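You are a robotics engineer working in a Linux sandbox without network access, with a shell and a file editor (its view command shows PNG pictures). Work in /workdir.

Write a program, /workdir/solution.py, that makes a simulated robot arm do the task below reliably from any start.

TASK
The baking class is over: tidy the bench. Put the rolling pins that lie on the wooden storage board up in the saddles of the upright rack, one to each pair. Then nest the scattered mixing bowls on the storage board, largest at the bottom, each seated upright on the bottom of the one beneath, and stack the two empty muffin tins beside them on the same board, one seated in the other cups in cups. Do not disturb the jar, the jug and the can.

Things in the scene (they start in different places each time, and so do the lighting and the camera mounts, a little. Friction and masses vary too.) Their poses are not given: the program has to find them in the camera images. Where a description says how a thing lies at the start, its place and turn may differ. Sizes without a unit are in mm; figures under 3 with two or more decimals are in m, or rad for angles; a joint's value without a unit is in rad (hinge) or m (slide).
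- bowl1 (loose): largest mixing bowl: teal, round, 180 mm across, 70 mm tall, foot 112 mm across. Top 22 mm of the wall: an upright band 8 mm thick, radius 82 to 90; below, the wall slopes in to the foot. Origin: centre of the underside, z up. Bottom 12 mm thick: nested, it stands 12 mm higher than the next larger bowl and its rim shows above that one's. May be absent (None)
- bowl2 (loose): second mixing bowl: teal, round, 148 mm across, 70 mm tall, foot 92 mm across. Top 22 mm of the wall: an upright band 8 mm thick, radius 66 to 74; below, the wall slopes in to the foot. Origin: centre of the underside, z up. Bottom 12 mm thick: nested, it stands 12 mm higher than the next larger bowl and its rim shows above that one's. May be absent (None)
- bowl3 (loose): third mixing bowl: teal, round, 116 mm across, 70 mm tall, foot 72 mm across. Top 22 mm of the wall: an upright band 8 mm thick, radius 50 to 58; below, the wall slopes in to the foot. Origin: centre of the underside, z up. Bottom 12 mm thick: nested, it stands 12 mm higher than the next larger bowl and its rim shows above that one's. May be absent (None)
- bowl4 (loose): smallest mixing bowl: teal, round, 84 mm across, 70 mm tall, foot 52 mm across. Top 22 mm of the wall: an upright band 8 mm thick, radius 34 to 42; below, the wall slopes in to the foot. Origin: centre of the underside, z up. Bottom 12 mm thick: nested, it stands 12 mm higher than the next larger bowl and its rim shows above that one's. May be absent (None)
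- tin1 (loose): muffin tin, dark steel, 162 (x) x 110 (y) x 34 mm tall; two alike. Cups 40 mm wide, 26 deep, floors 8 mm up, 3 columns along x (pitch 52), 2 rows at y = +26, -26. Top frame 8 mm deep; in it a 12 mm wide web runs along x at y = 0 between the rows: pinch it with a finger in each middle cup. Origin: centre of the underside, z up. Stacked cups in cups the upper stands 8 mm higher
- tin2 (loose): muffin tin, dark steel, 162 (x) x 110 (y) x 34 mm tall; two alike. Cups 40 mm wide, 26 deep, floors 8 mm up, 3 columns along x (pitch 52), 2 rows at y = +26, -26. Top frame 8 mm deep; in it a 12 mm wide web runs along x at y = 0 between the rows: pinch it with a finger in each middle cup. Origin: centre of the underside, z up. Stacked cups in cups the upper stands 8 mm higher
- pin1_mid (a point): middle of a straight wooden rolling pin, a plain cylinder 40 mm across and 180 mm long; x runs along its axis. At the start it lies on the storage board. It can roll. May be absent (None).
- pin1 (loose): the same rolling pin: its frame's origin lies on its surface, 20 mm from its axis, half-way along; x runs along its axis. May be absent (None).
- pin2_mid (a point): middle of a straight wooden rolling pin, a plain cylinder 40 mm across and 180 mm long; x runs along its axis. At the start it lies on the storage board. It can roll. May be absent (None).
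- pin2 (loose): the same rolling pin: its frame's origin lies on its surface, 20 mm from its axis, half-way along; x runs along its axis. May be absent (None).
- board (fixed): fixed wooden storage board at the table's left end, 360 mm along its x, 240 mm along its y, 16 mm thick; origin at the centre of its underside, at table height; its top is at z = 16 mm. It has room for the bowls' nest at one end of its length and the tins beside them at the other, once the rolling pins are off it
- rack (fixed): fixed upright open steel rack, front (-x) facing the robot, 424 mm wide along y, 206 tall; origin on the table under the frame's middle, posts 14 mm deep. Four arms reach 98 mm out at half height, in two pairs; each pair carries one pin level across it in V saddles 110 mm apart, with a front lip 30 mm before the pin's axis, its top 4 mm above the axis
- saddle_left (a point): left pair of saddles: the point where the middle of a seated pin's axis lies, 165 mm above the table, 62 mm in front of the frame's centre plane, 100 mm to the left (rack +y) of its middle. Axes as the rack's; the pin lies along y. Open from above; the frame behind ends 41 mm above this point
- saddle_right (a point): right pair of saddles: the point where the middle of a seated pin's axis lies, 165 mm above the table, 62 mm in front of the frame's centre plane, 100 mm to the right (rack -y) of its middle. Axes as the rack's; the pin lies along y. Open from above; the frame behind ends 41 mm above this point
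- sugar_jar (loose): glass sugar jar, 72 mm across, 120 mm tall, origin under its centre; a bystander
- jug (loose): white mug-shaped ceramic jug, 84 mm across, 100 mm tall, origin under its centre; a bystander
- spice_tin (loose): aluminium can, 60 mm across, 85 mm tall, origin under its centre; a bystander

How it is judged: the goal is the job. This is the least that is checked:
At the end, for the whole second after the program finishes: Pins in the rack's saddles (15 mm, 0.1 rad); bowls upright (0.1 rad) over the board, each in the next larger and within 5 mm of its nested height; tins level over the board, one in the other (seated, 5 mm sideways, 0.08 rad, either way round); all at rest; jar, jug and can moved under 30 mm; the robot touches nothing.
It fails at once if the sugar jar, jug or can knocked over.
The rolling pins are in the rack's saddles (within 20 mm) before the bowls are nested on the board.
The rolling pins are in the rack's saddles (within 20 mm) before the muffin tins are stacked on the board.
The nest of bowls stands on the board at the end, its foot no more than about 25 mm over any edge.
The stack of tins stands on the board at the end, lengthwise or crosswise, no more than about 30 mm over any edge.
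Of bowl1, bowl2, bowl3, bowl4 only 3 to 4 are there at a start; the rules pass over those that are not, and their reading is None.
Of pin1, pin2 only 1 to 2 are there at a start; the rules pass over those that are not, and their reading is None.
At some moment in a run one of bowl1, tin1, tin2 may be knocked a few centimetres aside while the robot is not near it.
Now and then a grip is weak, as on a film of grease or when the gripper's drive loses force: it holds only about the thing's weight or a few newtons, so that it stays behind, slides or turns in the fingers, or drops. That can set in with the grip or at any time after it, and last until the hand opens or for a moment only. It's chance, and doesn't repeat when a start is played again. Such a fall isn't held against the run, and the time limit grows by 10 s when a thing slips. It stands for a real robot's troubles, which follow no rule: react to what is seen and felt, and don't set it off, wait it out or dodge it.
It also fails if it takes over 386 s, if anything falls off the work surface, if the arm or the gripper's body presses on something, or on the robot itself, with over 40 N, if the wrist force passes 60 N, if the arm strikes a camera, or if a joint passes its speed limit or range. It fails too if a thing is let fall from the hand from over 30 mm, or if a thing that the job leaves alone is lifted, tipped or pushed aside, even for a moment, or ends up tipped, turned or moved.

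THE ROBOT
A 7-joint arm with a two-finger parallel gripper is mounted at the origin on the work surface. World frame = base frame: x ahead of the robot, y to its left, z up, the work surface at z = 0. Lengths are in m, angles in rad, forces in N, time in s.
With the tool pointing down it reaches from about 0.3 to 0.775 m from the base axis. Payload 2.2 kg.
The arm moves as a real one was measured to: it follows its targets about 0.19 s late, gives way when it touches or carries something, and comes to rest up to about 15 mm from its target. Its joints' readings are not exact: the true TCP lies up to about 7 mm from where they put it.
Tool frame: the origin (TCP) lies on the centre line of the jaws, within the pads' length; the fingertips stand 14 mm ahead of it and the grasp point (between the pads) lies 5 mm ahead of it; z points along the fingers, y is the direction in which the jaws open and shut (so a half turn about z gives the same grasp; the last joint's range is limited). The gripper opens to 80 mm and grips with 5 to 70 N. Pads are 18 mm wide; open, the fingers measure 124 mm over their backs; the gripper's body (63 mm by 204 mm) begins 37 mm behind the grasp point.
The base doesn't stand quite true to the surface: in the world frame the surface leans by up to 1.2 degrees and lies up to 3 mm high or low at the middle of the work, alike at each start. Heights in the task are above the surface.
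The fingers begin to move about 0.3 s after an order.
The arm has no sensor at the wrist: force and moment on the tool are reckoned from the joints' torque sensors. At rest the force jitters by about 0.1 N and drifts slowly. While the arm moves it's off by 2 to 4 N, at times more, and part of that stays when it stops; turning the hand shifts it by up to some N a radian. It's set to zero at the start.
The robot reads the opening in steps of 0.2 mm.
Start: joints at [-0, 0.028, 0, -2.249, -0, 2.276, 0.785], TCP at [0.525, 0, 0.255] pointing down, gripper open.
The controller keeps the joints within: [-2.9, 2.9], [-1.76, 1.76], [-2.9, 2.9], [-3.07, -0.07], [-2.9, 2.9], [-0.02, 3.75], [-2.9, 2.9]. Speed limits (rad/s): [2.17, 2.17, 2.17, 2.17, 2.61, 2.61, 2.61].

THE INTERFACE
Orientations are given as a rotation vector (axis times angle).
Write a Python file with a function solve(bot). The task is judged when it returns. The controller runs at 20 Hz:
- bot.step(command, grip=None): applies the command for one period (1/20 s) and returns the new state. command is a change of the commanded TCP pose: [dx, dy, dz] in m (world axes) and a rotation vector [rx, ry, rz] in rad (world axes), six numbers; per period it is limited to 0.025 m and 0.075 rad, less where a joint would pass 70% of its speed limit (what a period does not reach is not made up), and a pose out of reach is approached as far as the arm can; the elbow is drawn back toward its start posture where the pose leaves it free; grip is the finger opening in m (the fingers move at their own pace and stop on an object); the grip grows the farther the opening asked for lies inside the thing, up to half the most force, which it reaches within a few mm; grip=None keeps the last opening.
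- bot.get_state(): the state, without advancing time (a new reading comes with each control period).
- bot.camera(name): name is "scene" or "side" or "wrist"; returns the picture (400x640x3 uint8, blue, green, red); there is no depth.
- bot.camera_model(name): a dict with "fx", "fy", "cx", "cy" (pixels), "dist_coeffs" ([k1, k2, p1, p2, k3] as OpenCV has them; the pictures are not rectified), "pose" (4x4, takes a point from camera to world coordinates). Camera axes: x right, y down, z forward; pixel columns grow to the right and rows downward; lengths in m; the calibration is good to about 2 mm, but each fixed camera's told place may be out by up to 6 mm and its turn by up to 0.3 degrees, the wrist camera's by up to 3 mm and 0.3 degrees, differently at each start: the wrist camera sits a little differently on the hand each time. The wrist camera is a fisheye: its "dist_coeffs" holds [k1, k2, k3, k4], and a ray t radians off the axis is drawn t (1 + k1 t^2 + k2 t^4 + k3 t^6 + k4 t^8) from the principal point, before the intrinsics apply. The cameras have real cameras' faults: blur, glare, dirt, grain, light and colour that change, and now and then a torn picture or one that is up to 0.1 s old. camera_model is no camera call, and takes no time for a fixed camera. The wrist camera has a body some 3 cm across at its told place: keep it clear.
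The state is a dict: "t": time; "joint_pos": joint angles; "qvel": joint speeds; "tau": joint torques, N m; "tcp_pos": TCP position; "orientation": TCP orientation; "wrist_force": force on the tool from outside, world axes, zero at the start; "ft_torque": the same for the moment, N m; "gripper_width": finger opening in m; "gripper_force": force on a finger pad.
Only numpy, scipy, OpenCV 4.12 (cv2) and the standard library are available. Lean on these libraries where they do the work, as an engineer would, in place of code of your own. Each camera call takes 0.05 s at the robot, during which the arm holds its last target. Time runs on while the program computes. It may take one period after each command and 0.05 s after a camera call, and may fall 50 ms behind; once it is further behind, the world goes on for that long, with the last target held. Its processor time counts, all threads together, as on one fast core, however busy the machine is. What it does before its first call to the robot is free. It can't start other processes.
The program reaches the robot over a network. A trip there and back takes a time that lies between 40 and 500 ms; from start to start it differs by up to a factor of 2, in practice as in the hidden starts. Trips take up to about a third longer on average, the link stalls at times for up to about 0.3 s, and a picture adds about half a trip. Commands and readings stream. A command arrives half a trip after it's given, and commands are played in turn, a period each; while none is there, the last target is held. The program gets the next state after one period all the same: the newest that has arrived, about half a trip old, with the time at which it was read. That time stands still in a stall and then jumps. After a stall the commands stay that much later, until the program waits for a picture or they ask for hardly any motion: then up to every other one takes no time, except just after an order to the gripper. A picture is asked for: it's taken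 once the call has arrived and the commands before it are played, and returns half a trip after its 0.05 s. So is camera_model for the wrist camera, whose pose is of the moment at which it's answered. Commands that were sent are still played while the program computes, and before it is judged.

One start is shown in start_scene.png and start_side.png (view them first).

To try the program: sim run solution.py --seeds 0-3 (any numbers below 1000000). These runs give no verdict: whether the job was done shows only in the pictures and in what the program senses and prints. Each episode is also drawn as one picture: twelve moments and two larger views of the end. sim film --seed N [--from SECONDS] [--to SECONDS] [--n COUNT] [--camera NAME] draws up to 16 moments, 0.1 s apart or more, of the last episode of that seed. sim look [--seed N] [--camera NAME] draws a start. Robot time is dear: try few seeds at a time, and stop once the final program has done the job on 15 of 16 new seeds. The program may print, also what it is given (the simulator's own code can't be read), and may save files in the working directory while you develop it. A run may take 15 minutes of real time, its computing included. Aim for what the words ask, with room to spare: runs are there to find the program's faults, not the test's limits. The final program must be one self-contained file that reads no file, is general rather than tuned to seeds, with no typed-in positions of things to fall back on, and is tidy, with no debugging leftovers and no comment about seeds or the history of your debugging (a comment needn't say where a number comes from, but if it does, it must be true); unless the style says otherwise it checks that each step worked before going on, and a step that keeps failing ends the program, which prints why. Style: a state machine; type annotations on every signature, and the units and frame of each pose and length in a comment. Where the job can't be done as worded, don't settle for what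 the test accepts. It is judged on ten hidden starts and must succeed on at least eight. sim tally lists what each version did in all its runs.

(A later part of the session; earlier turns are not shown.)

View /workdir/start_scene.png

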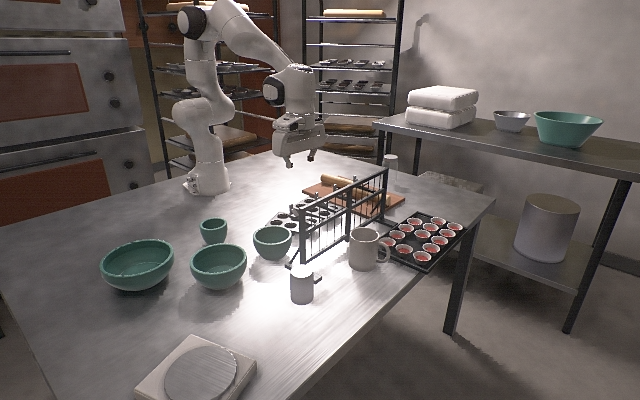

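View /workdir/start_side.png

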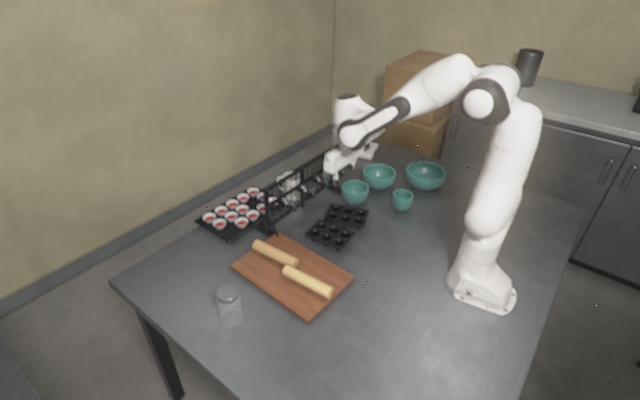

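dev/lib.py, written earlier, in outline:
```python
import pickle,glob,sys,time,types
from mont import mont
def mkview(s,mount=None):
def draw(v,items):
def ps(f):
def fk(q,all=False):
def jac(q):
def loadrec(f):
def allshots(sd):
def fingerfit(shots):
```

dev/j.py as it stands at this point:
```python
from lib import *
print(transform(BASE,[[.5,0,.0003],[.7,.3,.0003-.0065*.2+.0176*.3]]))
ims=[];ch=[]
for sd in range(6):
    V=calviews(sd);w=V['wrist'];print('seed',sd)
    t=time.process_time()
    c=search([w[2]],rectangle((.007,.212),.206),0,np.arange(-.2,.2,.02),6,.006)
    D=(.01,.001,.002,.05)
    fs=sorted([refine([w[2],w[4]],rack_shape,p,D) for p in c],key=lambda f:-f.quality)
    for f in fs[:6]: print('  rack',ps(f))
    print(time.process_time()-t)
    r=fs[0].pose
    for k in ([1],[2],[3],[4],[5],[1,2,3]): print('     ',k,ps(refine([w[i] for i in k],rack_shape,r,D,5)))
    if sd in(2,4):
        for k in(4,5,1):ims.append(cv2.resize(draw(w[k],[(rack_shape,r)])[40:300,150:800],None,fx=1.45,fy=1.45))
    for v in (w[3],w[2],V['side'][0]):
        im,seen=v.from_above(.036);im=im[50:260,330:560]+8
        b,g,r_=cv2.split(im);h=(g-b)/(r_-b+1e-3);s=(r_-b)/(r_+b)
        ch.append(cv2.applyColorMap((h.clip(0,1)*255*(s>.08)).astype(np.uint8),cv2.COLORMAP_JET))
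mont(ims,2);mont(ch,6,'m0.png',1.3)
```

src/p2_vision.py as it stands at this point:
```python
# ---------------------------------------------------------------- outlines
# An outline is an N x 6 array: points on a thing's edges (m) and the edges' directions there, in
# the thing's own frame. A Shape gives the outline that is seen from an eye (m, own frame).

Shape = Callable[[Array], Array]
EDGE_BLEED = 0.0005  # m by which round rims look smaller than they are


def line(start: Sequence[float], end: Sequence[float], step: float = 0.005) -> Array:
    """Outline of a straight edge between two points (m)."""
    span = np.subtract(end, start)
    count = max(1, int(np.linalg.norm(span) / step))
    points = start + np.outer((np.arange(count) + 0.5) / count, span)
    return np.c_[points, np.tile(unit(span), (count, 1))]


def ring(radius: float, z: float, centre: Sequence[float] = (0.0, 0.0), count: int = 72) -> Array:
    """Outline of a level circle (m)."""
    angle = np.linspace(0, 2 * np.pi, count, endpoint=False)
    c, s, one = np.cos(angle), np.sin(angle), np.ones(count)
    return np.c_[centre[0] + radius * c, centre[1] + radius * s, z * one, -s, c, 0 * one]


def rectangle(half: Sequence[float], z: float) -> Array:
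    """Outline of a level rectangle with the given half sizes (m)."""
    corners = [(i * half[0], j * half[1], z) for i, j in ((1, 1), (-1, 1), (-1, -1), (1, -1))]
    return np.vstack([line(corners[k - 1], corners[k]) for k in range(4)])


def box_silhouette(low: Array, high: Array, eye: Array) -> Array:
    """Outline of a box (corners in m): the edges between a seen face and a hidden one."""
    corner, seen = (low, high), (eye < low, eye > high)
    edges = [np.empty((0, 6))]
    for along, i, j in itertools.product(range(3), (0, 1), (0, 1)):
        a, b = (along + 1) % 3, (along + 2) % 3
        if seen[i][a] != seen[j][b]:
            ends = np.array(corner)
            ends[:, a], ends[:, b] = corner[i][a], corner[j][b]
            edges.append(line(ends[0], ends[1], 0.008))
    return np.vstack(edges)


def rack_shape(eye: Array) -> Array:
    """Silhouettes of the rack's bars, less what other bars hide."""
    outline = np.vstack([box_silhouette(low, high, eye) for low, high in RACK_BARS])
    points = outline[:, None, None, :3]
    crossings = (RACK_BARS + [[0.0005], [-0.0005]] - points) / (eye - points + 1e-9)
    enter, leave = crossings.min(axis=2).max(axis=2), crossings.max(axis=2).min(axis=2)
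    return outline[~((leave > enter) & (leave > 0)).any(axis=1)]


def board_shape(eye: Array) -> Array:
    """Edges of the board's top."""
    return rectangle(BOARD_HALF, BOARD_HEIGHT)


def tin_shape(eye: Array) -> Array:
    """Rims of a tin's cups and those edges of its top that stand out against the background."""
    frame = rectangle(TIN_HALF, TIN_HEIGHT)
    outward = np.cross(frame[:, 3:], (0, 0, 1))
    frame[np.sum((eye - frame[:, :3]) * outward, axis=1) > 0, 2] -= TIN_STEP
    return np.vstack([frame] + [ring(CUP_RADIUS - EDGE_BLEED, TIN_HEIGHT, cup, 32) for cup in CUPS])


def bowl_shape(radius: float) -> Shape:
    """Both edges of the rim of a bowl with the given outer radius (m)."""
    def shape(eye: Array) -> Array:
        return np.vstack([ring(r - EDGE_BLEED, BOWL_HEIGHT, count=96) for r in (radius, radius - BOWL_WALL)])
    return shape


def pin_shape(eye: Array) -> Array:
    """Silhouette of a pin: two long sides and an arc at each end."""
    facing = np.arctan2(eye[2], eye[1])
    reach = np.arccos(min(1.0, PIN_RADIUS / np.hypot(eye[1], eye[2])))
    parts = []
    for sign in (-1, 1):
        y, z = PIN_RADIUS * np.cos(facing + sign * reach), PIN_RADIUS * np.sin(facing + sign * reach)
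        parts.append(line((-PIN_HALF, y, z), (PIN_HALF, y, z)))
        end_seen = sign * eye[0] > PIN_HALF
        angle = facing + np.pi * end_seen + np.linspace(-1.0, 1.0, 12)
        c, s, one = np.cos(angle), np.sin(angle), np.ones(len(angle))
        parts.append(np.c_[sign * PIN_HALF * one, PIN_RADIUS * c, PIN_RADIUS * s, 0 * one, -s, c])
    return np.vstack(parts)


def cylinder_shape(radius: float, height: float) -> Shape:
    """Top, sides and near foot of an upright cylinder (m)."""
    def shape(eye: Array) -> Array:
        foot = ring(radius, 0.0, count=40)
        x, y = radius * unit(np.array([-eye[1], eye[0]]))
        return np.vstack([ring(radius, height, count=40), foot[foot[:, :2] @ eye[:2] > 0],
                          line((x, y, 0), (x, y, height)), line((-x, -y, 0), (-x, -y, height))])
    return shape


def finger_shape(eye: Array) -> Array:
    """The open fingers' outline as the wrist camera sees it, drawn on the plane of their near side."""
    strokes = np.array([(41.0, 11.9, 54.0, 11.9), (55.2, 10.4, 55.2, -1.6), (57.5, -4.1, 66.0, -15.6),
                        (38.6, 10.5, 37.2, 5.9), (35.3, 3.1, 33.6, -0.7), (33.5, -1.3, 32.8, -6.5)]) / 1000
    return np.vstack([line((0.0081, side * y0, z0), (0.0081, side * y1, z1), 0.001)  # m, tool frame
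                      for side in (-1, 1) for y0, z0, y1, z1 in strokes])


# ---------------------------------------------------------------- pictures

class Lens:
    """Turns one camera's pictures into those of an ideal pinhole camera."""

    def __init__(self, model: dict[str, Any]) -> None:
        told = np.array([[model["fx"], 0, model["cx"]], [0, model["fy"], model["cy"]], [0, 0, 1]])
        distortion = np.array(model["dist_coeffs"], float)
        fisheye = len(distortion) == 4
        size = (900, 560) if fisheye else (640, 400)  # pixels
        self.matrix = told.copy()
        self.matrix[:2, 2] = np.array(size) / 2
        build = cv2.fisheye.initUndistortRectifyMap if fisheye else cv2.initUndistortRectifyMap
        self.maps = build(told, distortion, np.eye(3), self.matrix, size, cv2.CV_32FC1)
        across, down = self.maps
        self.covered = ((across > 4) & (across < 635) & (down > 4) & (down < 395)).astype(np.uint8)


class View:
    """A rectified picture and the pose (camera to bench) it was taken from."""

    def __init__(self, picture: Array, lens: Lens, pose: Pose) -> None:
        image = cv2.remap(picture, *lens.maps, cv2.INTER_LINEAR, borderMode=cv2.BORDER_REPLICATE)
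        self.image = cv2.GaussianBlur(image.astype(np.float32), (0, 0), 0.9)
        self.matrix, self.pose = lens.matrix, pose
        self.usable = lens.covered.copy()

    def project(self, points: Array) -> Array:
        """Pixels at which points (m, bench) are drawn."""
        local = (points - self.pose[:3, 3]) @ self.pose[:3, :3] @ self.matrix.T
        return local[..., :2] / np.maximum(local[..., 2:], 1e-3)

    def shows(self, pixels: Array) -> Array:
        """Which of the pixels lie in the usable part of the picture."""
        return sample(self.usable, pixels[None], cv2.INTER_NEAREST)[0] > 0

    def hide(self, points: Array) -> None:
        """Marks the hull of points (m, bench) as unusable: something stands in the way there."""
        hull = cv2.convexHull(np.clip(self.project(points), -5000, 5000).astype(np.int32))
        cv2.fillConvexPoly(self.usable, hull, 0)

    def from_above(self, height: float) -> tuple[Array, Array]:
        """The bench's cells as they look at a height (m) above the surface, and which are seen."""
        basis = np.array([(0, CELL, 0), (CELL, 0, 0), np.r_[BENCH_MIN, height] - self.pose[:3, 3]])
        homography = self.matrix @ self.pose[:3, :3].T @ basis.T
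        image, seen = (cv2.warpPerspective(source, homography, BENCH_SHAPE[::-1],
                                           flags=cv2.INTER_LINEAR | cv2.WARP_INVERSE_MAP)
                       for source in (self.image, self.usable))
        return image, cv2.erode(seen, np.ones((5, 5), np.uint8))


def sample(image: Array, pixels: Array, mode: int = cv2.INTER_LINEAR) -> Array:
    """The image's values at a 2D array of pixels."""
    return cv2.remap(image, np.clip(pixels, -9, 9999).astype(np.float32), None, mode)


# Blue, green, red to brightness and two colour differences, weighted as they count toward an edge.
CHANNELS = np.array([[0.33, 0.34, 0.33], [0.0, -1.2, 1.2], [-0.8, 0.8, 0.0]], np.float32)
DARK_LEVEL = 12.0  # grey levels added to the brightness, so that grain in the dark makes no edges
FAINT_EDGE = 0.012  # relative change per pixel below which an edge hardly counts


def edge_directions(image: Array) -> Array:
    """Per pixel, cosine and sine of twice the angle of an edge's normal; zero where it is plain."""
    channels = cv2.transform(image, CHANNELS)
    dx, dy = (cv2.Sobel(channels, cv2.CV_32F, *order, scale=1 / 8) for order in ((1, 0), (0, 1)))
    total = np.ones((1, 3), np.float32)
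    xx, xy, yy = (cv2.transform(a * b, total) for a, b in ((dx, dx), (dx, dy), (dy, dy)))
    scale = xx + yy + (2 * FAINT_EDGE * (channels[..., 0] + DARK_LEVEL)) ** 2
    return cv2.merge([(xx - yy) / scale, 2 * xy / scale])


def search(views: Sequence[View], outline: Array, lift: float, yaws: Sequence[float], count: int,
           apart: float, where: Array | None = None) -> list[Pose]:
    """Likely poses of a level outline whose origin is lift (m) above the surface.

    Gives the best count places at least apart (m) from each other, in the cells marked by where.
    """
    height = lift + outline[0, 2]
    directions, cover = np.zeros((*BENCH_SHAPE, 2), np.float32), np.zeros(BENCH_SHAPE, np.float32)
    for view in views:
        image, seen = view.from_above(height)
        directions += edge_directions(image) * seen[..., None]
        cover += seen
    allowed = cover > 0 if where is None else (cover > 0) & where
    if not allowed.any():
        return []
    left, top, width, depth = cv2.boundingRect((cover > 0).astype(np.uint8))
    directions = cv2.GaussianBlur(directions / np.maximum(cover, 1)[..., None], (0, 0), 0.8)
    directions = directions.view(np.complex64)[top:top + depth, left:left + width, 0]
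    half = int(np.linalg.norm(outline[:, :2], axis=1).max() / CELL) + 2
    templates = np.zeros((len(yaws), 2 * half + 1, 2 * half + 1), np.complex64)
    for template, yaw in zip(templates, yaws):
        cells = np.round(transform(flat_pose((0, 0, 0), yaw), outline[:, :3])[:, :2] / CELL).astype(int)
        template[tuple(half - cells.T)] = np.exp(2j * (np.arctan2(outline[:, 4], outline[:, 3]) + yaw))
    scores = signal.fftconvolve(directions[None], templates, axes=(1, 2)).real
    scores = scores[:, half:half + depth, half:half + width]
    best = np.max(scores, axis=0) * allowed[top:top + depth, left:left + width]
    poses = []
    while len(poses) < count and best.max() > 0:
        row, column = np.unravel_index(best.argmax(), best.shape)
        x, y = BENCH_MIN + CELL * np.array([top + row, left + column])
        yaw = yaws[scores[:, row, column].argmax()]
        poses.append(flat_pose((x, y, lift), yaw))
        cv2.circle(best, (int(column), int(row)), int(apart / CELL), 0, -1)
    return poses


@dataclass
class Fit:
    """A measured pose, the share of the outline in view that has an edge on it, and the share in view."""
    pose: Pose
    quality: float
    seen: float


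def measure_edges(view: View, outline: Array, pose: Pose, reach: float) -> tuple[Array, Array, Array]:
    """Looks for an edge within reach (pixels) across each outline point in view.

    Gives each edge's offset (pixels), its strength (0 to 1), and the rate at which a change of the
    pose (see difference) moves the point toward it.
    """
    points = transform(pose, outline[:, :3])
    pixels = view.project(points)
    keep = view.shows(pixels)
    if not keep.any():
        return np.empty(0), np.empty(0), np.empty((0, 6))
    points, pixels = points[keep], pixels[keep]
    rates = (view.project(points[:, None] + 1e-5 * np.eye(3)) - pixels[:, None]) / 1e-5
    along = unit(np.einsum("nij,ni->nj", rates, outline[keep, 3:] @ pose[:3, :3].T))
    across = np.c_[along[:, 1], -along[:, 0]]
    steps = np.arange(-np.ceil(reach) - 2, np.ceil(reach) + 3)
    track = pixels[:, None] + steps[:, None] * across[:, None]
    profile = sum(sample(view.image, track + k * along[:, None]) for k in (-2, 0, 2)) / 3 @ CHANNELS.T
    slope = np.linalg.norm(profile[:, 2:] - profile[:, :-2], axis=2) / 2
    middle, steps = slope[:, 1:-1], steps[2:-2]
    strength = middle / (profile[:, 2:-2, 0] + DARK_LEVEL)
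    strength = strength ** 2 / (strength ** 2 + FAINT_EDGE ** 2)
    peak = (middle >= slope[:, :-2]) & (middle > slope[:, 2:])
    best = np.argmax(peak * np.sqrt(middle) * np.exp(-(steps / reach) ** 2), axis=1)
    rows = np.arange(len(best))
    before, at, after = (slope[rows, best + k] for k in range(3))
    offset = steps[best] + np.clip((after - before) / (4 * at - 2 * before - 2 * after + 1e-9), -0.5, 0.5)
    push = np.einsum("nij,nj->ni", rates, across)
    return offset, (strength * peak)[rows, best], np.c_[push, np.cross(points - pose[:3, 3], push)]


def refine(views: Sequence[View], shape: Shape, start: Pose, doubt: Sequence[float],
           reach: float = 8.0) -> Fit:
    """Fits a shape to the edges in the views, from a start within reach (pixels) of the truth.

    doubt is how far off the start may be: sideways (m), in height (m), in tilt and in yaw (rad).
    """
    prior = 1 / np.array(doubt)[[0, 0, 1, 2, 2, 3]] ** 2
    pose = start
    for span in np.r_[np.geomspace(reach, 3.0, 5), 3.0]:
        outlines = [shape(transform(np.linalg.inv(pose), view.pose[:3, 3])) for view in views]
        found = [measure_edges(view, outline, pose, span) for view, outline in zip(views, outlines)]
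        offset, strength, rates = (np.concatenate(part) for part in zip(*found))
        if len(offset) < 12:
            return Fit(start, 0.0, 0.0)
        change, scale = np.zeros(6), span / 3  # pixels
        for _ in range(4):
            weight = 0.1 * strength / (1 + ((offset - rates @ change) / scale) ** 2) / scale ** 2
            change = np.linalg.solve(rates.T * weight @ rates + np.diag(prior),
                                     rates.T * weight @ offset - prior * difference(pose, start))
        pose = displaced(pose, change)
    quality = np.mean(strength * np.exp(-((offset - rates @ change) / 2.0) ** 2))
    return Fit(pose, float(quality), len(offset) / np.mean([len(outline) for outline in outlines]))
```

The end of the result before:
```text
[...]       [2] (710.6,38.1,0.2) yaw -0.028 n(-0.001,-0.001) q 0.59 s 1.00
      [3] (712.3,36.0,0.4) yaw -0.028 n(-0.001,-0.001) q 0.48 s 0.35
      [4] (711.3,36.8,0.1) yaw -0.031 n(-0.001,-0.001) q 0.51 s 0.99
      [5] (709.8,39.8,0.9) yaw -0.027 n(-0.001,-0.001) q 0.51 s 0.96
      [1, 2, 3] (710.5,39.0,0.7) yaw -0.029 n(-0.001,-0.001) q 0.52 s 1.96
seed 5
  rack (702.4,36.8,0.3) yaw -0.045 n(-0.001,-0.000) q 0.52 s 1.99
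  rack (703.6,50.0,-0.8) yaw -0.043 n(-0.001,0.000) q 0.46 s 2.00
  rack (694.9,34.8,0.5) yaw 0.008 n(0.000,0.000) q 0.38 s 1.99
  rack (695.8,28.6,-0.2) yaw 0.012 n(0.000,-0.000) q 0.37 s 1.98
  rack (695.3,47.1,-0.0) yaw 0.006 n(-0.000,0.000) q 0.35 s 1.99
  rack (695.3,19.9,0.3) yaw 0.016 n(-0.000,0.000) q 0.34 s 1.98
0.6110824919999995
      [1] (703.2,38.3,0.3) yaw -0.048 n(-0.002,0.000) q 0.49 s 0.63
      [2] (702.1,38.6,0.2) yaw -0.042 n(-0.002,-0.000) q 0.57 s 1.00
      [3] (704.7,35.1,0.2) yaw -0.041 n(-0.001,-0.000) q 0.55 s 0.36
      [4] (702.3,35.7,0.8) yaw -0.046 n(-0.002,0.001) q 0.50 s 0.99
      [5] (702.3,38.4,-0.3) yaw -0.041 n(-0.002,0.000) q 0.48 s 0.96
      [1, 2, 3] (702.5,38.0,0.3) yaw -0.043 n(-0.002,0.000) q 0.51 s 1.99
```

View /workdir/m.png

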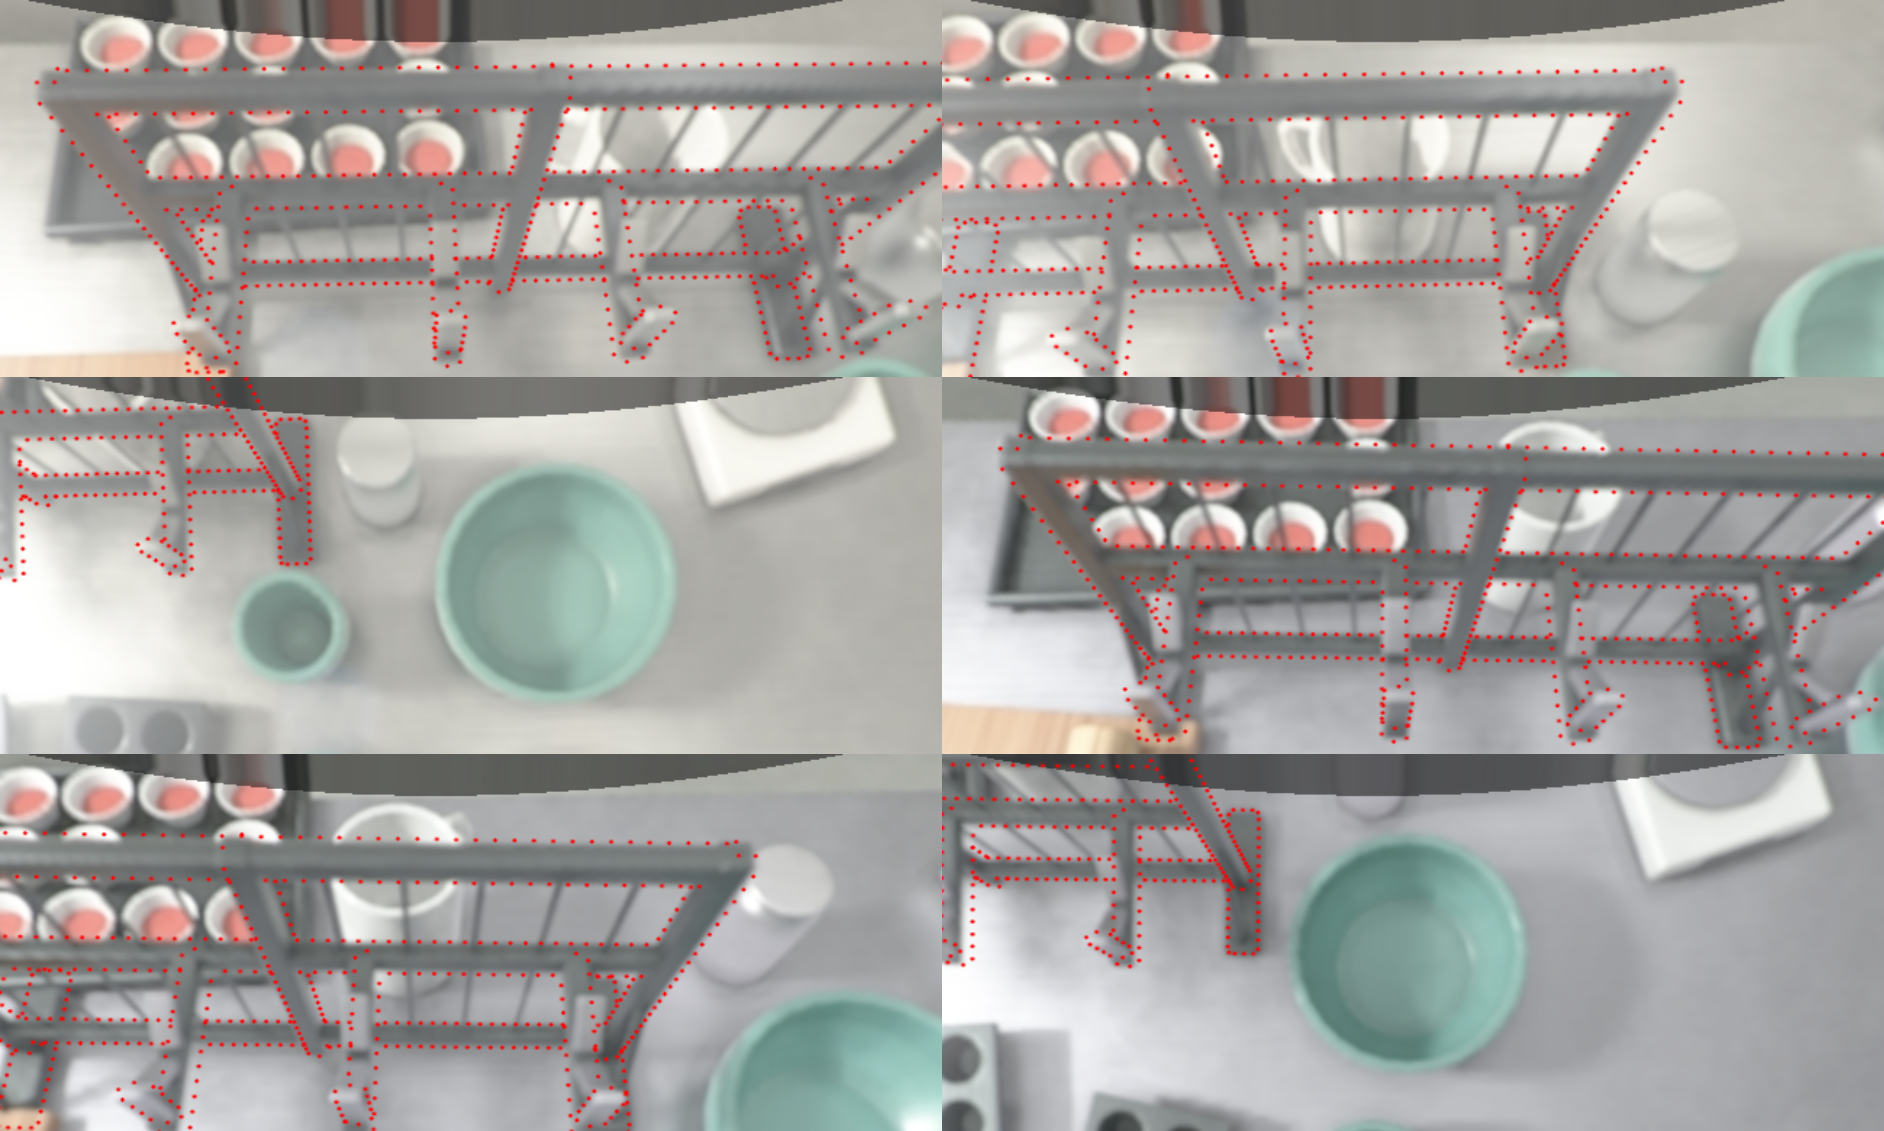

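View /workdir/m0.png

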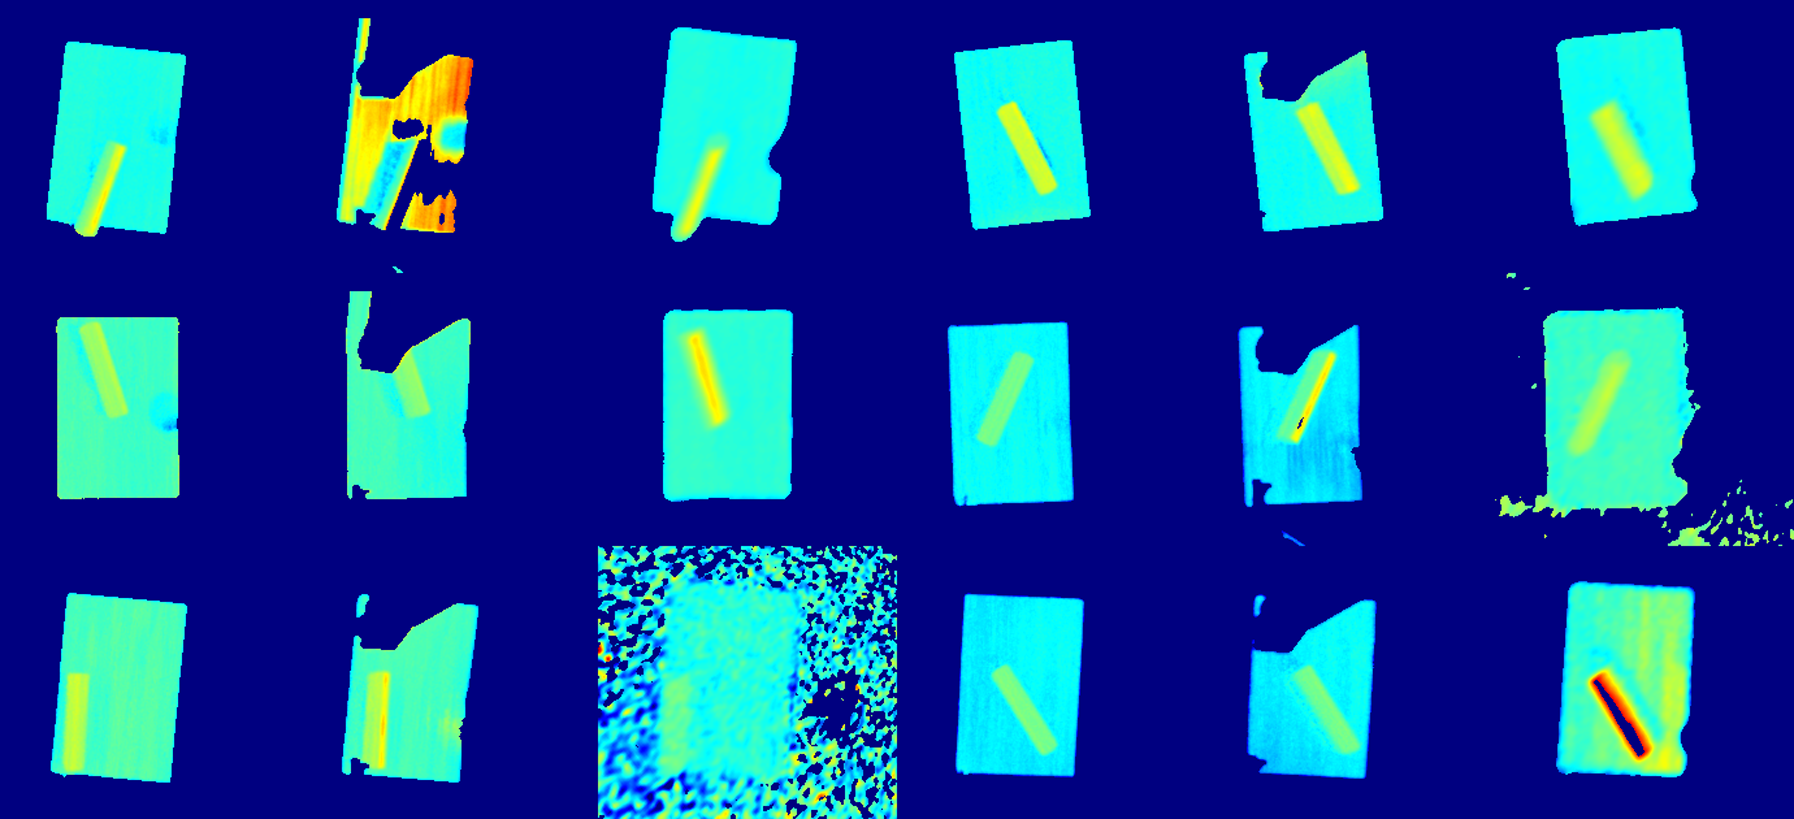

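```bash
cd /workdir; python3 - <<'E'
s=open('src/p2_vision.py').read()
a=s.index('def search(');b=s.index('@dataclass\nclass Fit')
s=s[:a]+'''def match_level(views: Sequence[View], outline: Array, height: float, yaws: Sequence[float]) -> Array:
    """Per yaw (rad) and bench cell, how well edges at a height (m) follow a level outline put there."""
    directions, cover = np.zeros((*BENCH_SHAPE, 2), np.float32), np.zeros(BENCH_SHAPE, np.float32)
    for view in views:
        image, seen = view.from_above(height)
        directions += edge_directions(image) * seen[..., None]
        cover += seen
    left, top, width, depth = cv2.boundingRect((cover > 0).astype(np.uint8))
    window = np.s_[:, top:top + depth, left:left + width]
    directions = cv2.GaussianBlur(directions / np.maximum(cover, 1)[..., None], (0, 0), 0.8)
    half = int(np.linalg.norm(outline[:, :2], axis=1).max() / CELL) + 2
    templates = np.zeros((len(yaws), 2 * half + 1, 2 * half + 1), np.complex64)
    for template, yaw in zip(templates, yaws):
        cells = np.round(transform(flat_pose((0, 0, 0), yaw), outline[:, :3])[:, :2] / CELL).astype(int)
        template[tuple(half - cells.T)] = np.exp(2j * (np.arctan2(outline[:, 4], outline[:, 3]) + yaw))
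    scores = np.zeros((len(yaws), *BENCH_SHAPE), np.float32)
    if width:
        full = signal.fftconvolve(directions.view(np.complex64)[None, ..., 0][window], templates, axes=(1, 2))
        scores[window] = full.real[:, half:half + depth, half:half + width]
    return scores


def search(views: Sequence[View], outline: Array, lift: float, yaws: Sequence[float], count: int,
           apart: float, where: Array | bool = True) -> list[Pose]:
    """Likely poses of an outline of level edges whose origin is lift (m) above the surface.

    Gives the best count places at least apart (m) from each other, in the cells marked by where.
    """
    scores = sum(match_level(views, outline[outline[:, 2] == z], lift + z, yaws) for z in set(outline[:, 2]))
    best = scores.max(axis=0) * where
    poses = []
    while len(poses) < count and best.max() > 0:
        row, column = np.unravel_index(best.argmax(), best.shape)
        x, y = BENCH_MIN + CELL * np.array([row, column])
        poses.append(flat_pose((x, y, lift), yaws[scores[:, row, column].argmax()]))
        cv2.circle(best, (int(column), int(row)), int(apart / CELL), 0, -1)
    return poses


'''+s[b:]
s=s.replace('''def rectangle(half: Sequence[float], z: float) -> Array:
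    """Outline of a level rectangle with the given half sizes (m)."""
    corners = [(i * half[0], j * half[1], z) for i, j in ((1, 1), (-1, 1), (-1, -1), (1, -1))]''','''def rectangle(half: Sequence[float], z: float, centre: Sequence[float] = (0.0, 0.0)) -> Array:
    """Outline of a level rectangle with the given half sizes (m)."""
    corners = [(centre[0] + i * half[0], centre[1] + j * half[1], z)
               for i, j in ((1, 1), (-1, 1), (-1, -1), (1, -1))]''')
open('src/p2_vision.py','w').write(s)
E
cat > dev/j.py <<'E'
from lib import *
ims=[]
RO=np.vstack([rectangle((hi-lo)[:2]/2,hi[2],(hi+lo)[:2]/2) for lo,hi in RACK_BARS if hi[2]-lo[2]<.02 and hi[2]>.1])
for sd in range(6):
    V=calviews(sd);w=V['wrist'];print('seed',sd)
    t=time.process_time()
    c=search(w[1:4],RO,0,np.arange(-.2,.2,.015),4,.006)
    D=(.01,.001,.002,.05)
    fs=[refine([w[2],w[1]],rack_shape,p,D,6) for p in c]
    for f in fs[:6]: print('  rack',ps(f))
    print(time.process_time()-t);items=[]
    for n,(r,h) in BYSTANDERS.items():
        t=time.process_time()
        c=search(w[1:4]+[V['side'][1],V['scene'][1]],np.vstack([ring(r,h),ring(r,0,count=36)]),0,[0],10,.03)
        sh=cylinder_shape(r,h)
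        fs=[]
        for p in c:
            f=refine(w[1:4],sh,p,(.005,.001,.002,.001),5)
            qs=[refine([v],sh,f.pose,(.004,.002,.002,.001),4) for v in (V['side'][1],V['scene'][1])]
            fs.append((f,[round(q.quality,2) for q in qs]))
        fs=[(k,*f) for k,f in enumerate(fs)];fs.sort(key=lambda f:-f[1].quality-sum(f[2]))
        for k,f,q in fs[:3]: print('  ',n,k,ps(f),q)
        items.append((sh,fs[0][1].pose))
    ims+=[cv2.resize(draw(w[3],items),(640,400)),draw(V['side'][1],items),draw(V['scene'][1],items)]
mont(ims[:9]+ims[12:],3)
E
export OMP_NUM_THREADS=1 OPENBLAS_NUM_THREADS=1; python3 dev/j.py
```

View /workdir/m.png

```text
seed 0
  rack (713.7,50.6,0.2) yaw 0.024 n(-0.000,0.000) q 0.53 s 1.55
  rack (713.6,50.8,0.2) yaw 0.024 n(-0.001,0.000) q 0.53 s 1.55
  rack (714.0,49.5,0.1) yaw 0.020 n(-0.000,0.000) q 0.51 s 1.55
  rack (713.6,63.1,-0.6) yaw 0.025 n(-0.001,0.000) q 0.43 s 1.54
8.380802918999999
   jar 0 (431.6,-206.1,0.2) yaw -0.000 n(-0.000,-0.000) q 0.44 s 1.68 [0.57, 0.67]
   jar 1 (468.7,538.1,0.3) yaw -0.000 n(0.000,0.000) q 0.50 s 1.21 [0.44, 0.62]
   jar 7 (811.7,218.0,0.1) yaw -0.000 n(-0.000,0.000) q 0.39 s 0.81 [0.61, 0.49]
   jug 2 (759.0,-39.6,0.0) yaw -0.000 n(0.000,-0.000) q 0.44 s 1.93 [0.79, 0.82]
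   jug 4 (788.0,142.5,0.0) yaw -0.000 n(0.000,0.000) q 0.39 s 1.33 [0.78, 0.57]
   jug 0 (578.0,-288.9,0.1) yaw 0.000 n(-0.000,0.000) q 0.30 s 2.00 [0.47, 0.6]
   can 1 (759.0,-278.8,-0.3) yaw -0.000 n(-0.000,-0.000) q 0.54 s 1.51 [0.72, 0.62]
   can 3 (849.1,171.0,0.0) yaw 0.000 n(-0.000,0.000) q 0.45 s 0.47 [0.69, 0.69]
   can 4 (857.5,232.4,-0.0) yaw -0.000 n(0.000,-0.000) q 0.44 s 0.36 [0.69, 0.67]
seed 1
  rack (705.4,39.6,0.4) yaw -0.009 n(-0.001,0.000) q 0.58 s 1.59
  rack (704.0,39.4,0.9) yaw 0.000 n(-0.001,0.000) q 0.51 s 1.59
  rack (705.6,34.6,-0.2) yaw -0.007 n(-0.001,-0.000) q 0.45 s 1.61
  rack (705.4,39.7,0.3) yaw -0.010 n(-0.000,-0.000) q 0.58 s 1.60
12.708901052000002
   jar 0 (510.5,581.6,-0.1) yaw 0.000 n(-0.000,-0.000) q 0.27 s 1.00 [0.61, 0.81]
   jar 3 (636.9,-36.7,0.2) yaw 0.000 n(0.000,-0.000) q 0.35 s 2.60 [0.54, 0.69]
   jar 4 (828.9,-180.2,-0.1) yaw -0.000 n(0.000,0.000) q 0.43 s 0.38 [0.45, 0.67]
   jug 0 (800.4,-75.5,-0.1) yaw -0.000 n(-0.000,0.000) q 0.51 s 1.12 [0.76, 0.85]
   jug 2 (850.8,169.3,0.1) yaw 0.000 n(-0.000,0.000) q 0.49 s 0.45 [0.59, 0.53]
   jug 9 (784.0,-233.4,0.1) yaw 0.000 n(0.000,-0.000) q 0.39 s 1.07 [0.66, 0.48]
   can 6 (864.1,284.7,0.1) yaw -0.000 n(0.000,0.000) q 0.59 s 0.22 [0.69, 0.66]
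   can 3 (859.2,168.4,0.1) yaw 0.000 n(0.000,0.000) q 0.44 s 0.32 [0.64, 0.74]
   can 1 (863.3,225.2,-0.0) yaw 0.000 n(-0.000,-0.000) q 0.35 s 0.30 [0.6, 0.7]
seed 2
  rack (714.9,44.8,0.0) yaw 0.014 n(-0.001,0.001) q 0.49 s 1.56
  rack (714.6,42.8,-0.3) yaw 0.017 n(-0.001,0.000) q 0.46 s 1.57
  rack (715.7,49.8,-0.8) yaw 0.011 n(-0.001,-0.000) q 0.41 s 1.56
  rack (714.4,59.8,-0.5) yaw 0.017 n(-0.001,-0.000) q 0.37 s 1.54
10.576797566000003
   jar 1 (795.1,-71.5,-0.0) yaw 0.000 n(0.000,-0.000) q 0.25 s 1.13 [0.73, 0.67]
   jar 0 (537.9,572.4,-0.1) yaw -0.000 n(0.000,-0.000) q 0.38 s 1.05 [0.52, 0.75]
   jar 9 (593.0,-148.0,-0.0) yaw -0.000 n(0.000,0.000) q 0.30 s 2.00 [0.59, 0.63]
   jug 6 (870.0,192.6,0.0) yaw -0.000 n(0.000,-0.000) q 0.49 s 0.31 [0.72, 0.66]
   jug 1 (772.4,-50.4,0.1) yaw -0.000 n(0.000,-0.000) q 0.44 s 1.72 [0.67, 0.69]
   jug 5 (814.9,24.0,0.1) yaw 0.000 n(0.000,-0.000) q 0.36 s 0.84 [0.73, 0.62]
   can 0 (720.1,-238.0,0.0) yaw -0.000 n(-0.000,0.000) q 0.56 s 1.87 [0.45, 0.78]
   can 9 (807.8,96.0,-0.1) yaw 0.000 n(0.000,-0.000) q 0.38 s 1.11 [0.7, 0.57]
   can 1 (591.8,-170.6,0.1) yaw -0.000 n(0.000,-0.000) q 0.42 s 2.00 [0.5, 0.54]
seed 3
  rack (709.6,51.0,-0.1) yaw 0.037 n(-0.000,0.000) q 0.53 s 1.54
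  rack (709.6,54.4,-0.4) yaw 0.035 n(-0.001,-0.000) q 0.47 s 1.54
  rack (709.9,50.4,-0.6) yaw 0.037 n(-0.000,-0.000) q 0.53 s 1.55
  rack (709.1,64.8,-0.0) yaw 0.036 n(-0.001,-0.000) q 0.42 s 1.53
3.9942627450000003
   jar 0 (521.6,544.3,0.1) yaw -0.000 n(0.000,0.000) q 0.51 s 1.17 [0.66, 0.62]
   jar 3 (765.2,-73.7,-0.1) yaw 0.000 n(-0.000,0.000) q 0.42 s 1.60 [0.68, 0.58]
   jar 2 (793.0,-104.1,-0.1) yaw -0.000 n(0.000,0.000) q 0.35 s 1.04 [0.58, 0.72]
   jug 2 (773.6,-72.1,-0.1) yaw 0.000 n(0.000,-0.000) q 0.45 s 1.58 [0.61, 0.74]
   jug 4 (807.7,117.6,-0.1) yaw 0.000 n(-0.000,-0.000) q 0.42 s 1.07 [0.71, 0.63]
   jug 6 (810.1,10.4,-0.0) yaw 0.000 n(0.000,0.000) q 0.39 s 0.91 [0.68, 0.5]
   can 1 (751.5,-233.4,0.0) yaw 0.000 n(0.000,0.000) q 0.58 s 1.61 [0.59, 0.76]
   can 4 (873.1,224.8,-0.1) yaw -0.000 n(-0.000,-0.000) q 0.56 s 0.20 [0.67, 0.65]
   can 9 (863.6,158.2,0.1) yaw 0.000 n(0.000,-0.000) q 0.50 s 0.19 [0.72, 0.56]
seed 4
  rack (710.3,38.7,0.0) yaw -0.029 n(-0.000,-0.000) q 0.54 s 1.61
  rack (710.4,39.5,0.0) yaw -0.029 n(-0.000,-0.000) q 0.54 s 1.61
  rack (710.4,37.7,-0.2) yaw -0.028 n(-0.000,-0.000) q 0.54 s 1.61
  rack (711.2,47.4,-0.6) yaw -0.027 n(-0.000,-0.000) q 0.48 s 1.60
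8.125936509000006
   jar 1 (526.1,580.8,-0.0) yaw -0.000 n(0.000,0.000) q 0.42 s 1.00 [0.64, 0.71]
   jar 5 (811.9,-45.0,0.1) yaw 0.000 n(0.000,-0.000) q 0.36 s 0.69 [0.53, 0.65]
   jar 8 (713.2,311.7,0.0) yaw 0.000 n(0.000,-0.000) q 0.31 s 1.39 [0.61, 0.5]
   jug 0 (787.3,-19.9,0.1) yaw -0.000 n(0.000,0.000) q 0.43 s 1.49 [0.84, 0.75]
   jug 4 (855.2,189.2,-0.1) yaw -0.000 n(-0.000,-0.000) q 0.34 s 0.41 [0.79, 0.63]
   jug 3 (474.0,-284.4,-0.1) yaw 0.000 n(-0.000,0.000) q 0.22 s 2.00 [0.59, 0.62]
   can 1 (787.4,-273.8,0.1) yaw 0.000 n(0.000,0.000) q 0.53 s 1.18 [0.64, 0.69]
   can 4 (852.8,212.6,-0.1) yaw 0.000 n(-0.000,0.000) q 0.49 s 0.40 [0.65, 0.67]
   can 8 (850.2,149.9,-0.0) yaw -0.000 n(0.000,-0.000) q 0.47 s 0.38 [0.72, 0.54]
seed 5
  rack (702.3,38.3,-0.2) yaw -0.043 n(-0.001,0.000) q 0.53 s 1.63
  rack (702.0,30.1,-0.7) yaw -0.042 n(-0.001,-0.000) q 0.46 s 1.64
  rack (702.4,38.6,-0.2) yaw -0.043 n(-0.001,0.000) q 0.53 s 1.63
  rack (695.5,40.0,-0.1) yaw 0.010 n(-0.000,-0.000) q 0.39 s 1.61
9.760110079
   jar 8 (818.8,67.1,0.0) yaw 0.000 n(-0.000,0.000) q 0.53 s 0.56 [0.66, 0.64]
   jar 2 (774.2,-75.9,0.0) yaw -0.000 n(0.000,0.000) q 0.34 s 1.32 [0.61, 0.72]
   jar 0 (505.9,-219.6,0.3) yaw 0.000 n(0.000,0.000) q 0.40 s 2.00 [0.55, 0.6]
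   jug 0 (763.8,-45.9,-0.1) yaw -0.000 n(-0.000,0.000) q 0.56 s 1.79 [0.8, 0.93]
   jug 6 (711.9,-111.7,-0.1) yaw 0.000 n(-0.000,0.000) q 0.37 s 2.19 [0.67, 0.73]
   jug 3 (798.8,102.0,-0.1) yaw -0.000 n(0.000,-0.000) q 0.31 s 1.18 [0.7, 0.66]
   can 4 (793.1,134.2,-0.0) yaw -0.000 n(-0.000,0.000) q 0.34 s 1.38 [0.74, 0.62]
   can 3 (863.9,207.6,0.0) yaw 0.000 n(-0.000,0.000) q 0.42 s 0.28 [0.61, 0.66]
   can 6 (797.1,98.5,0.1) yaw 0.000 n(0.000,-0.000) q 0.38 s 1.27 [0.66, 0.6]
```

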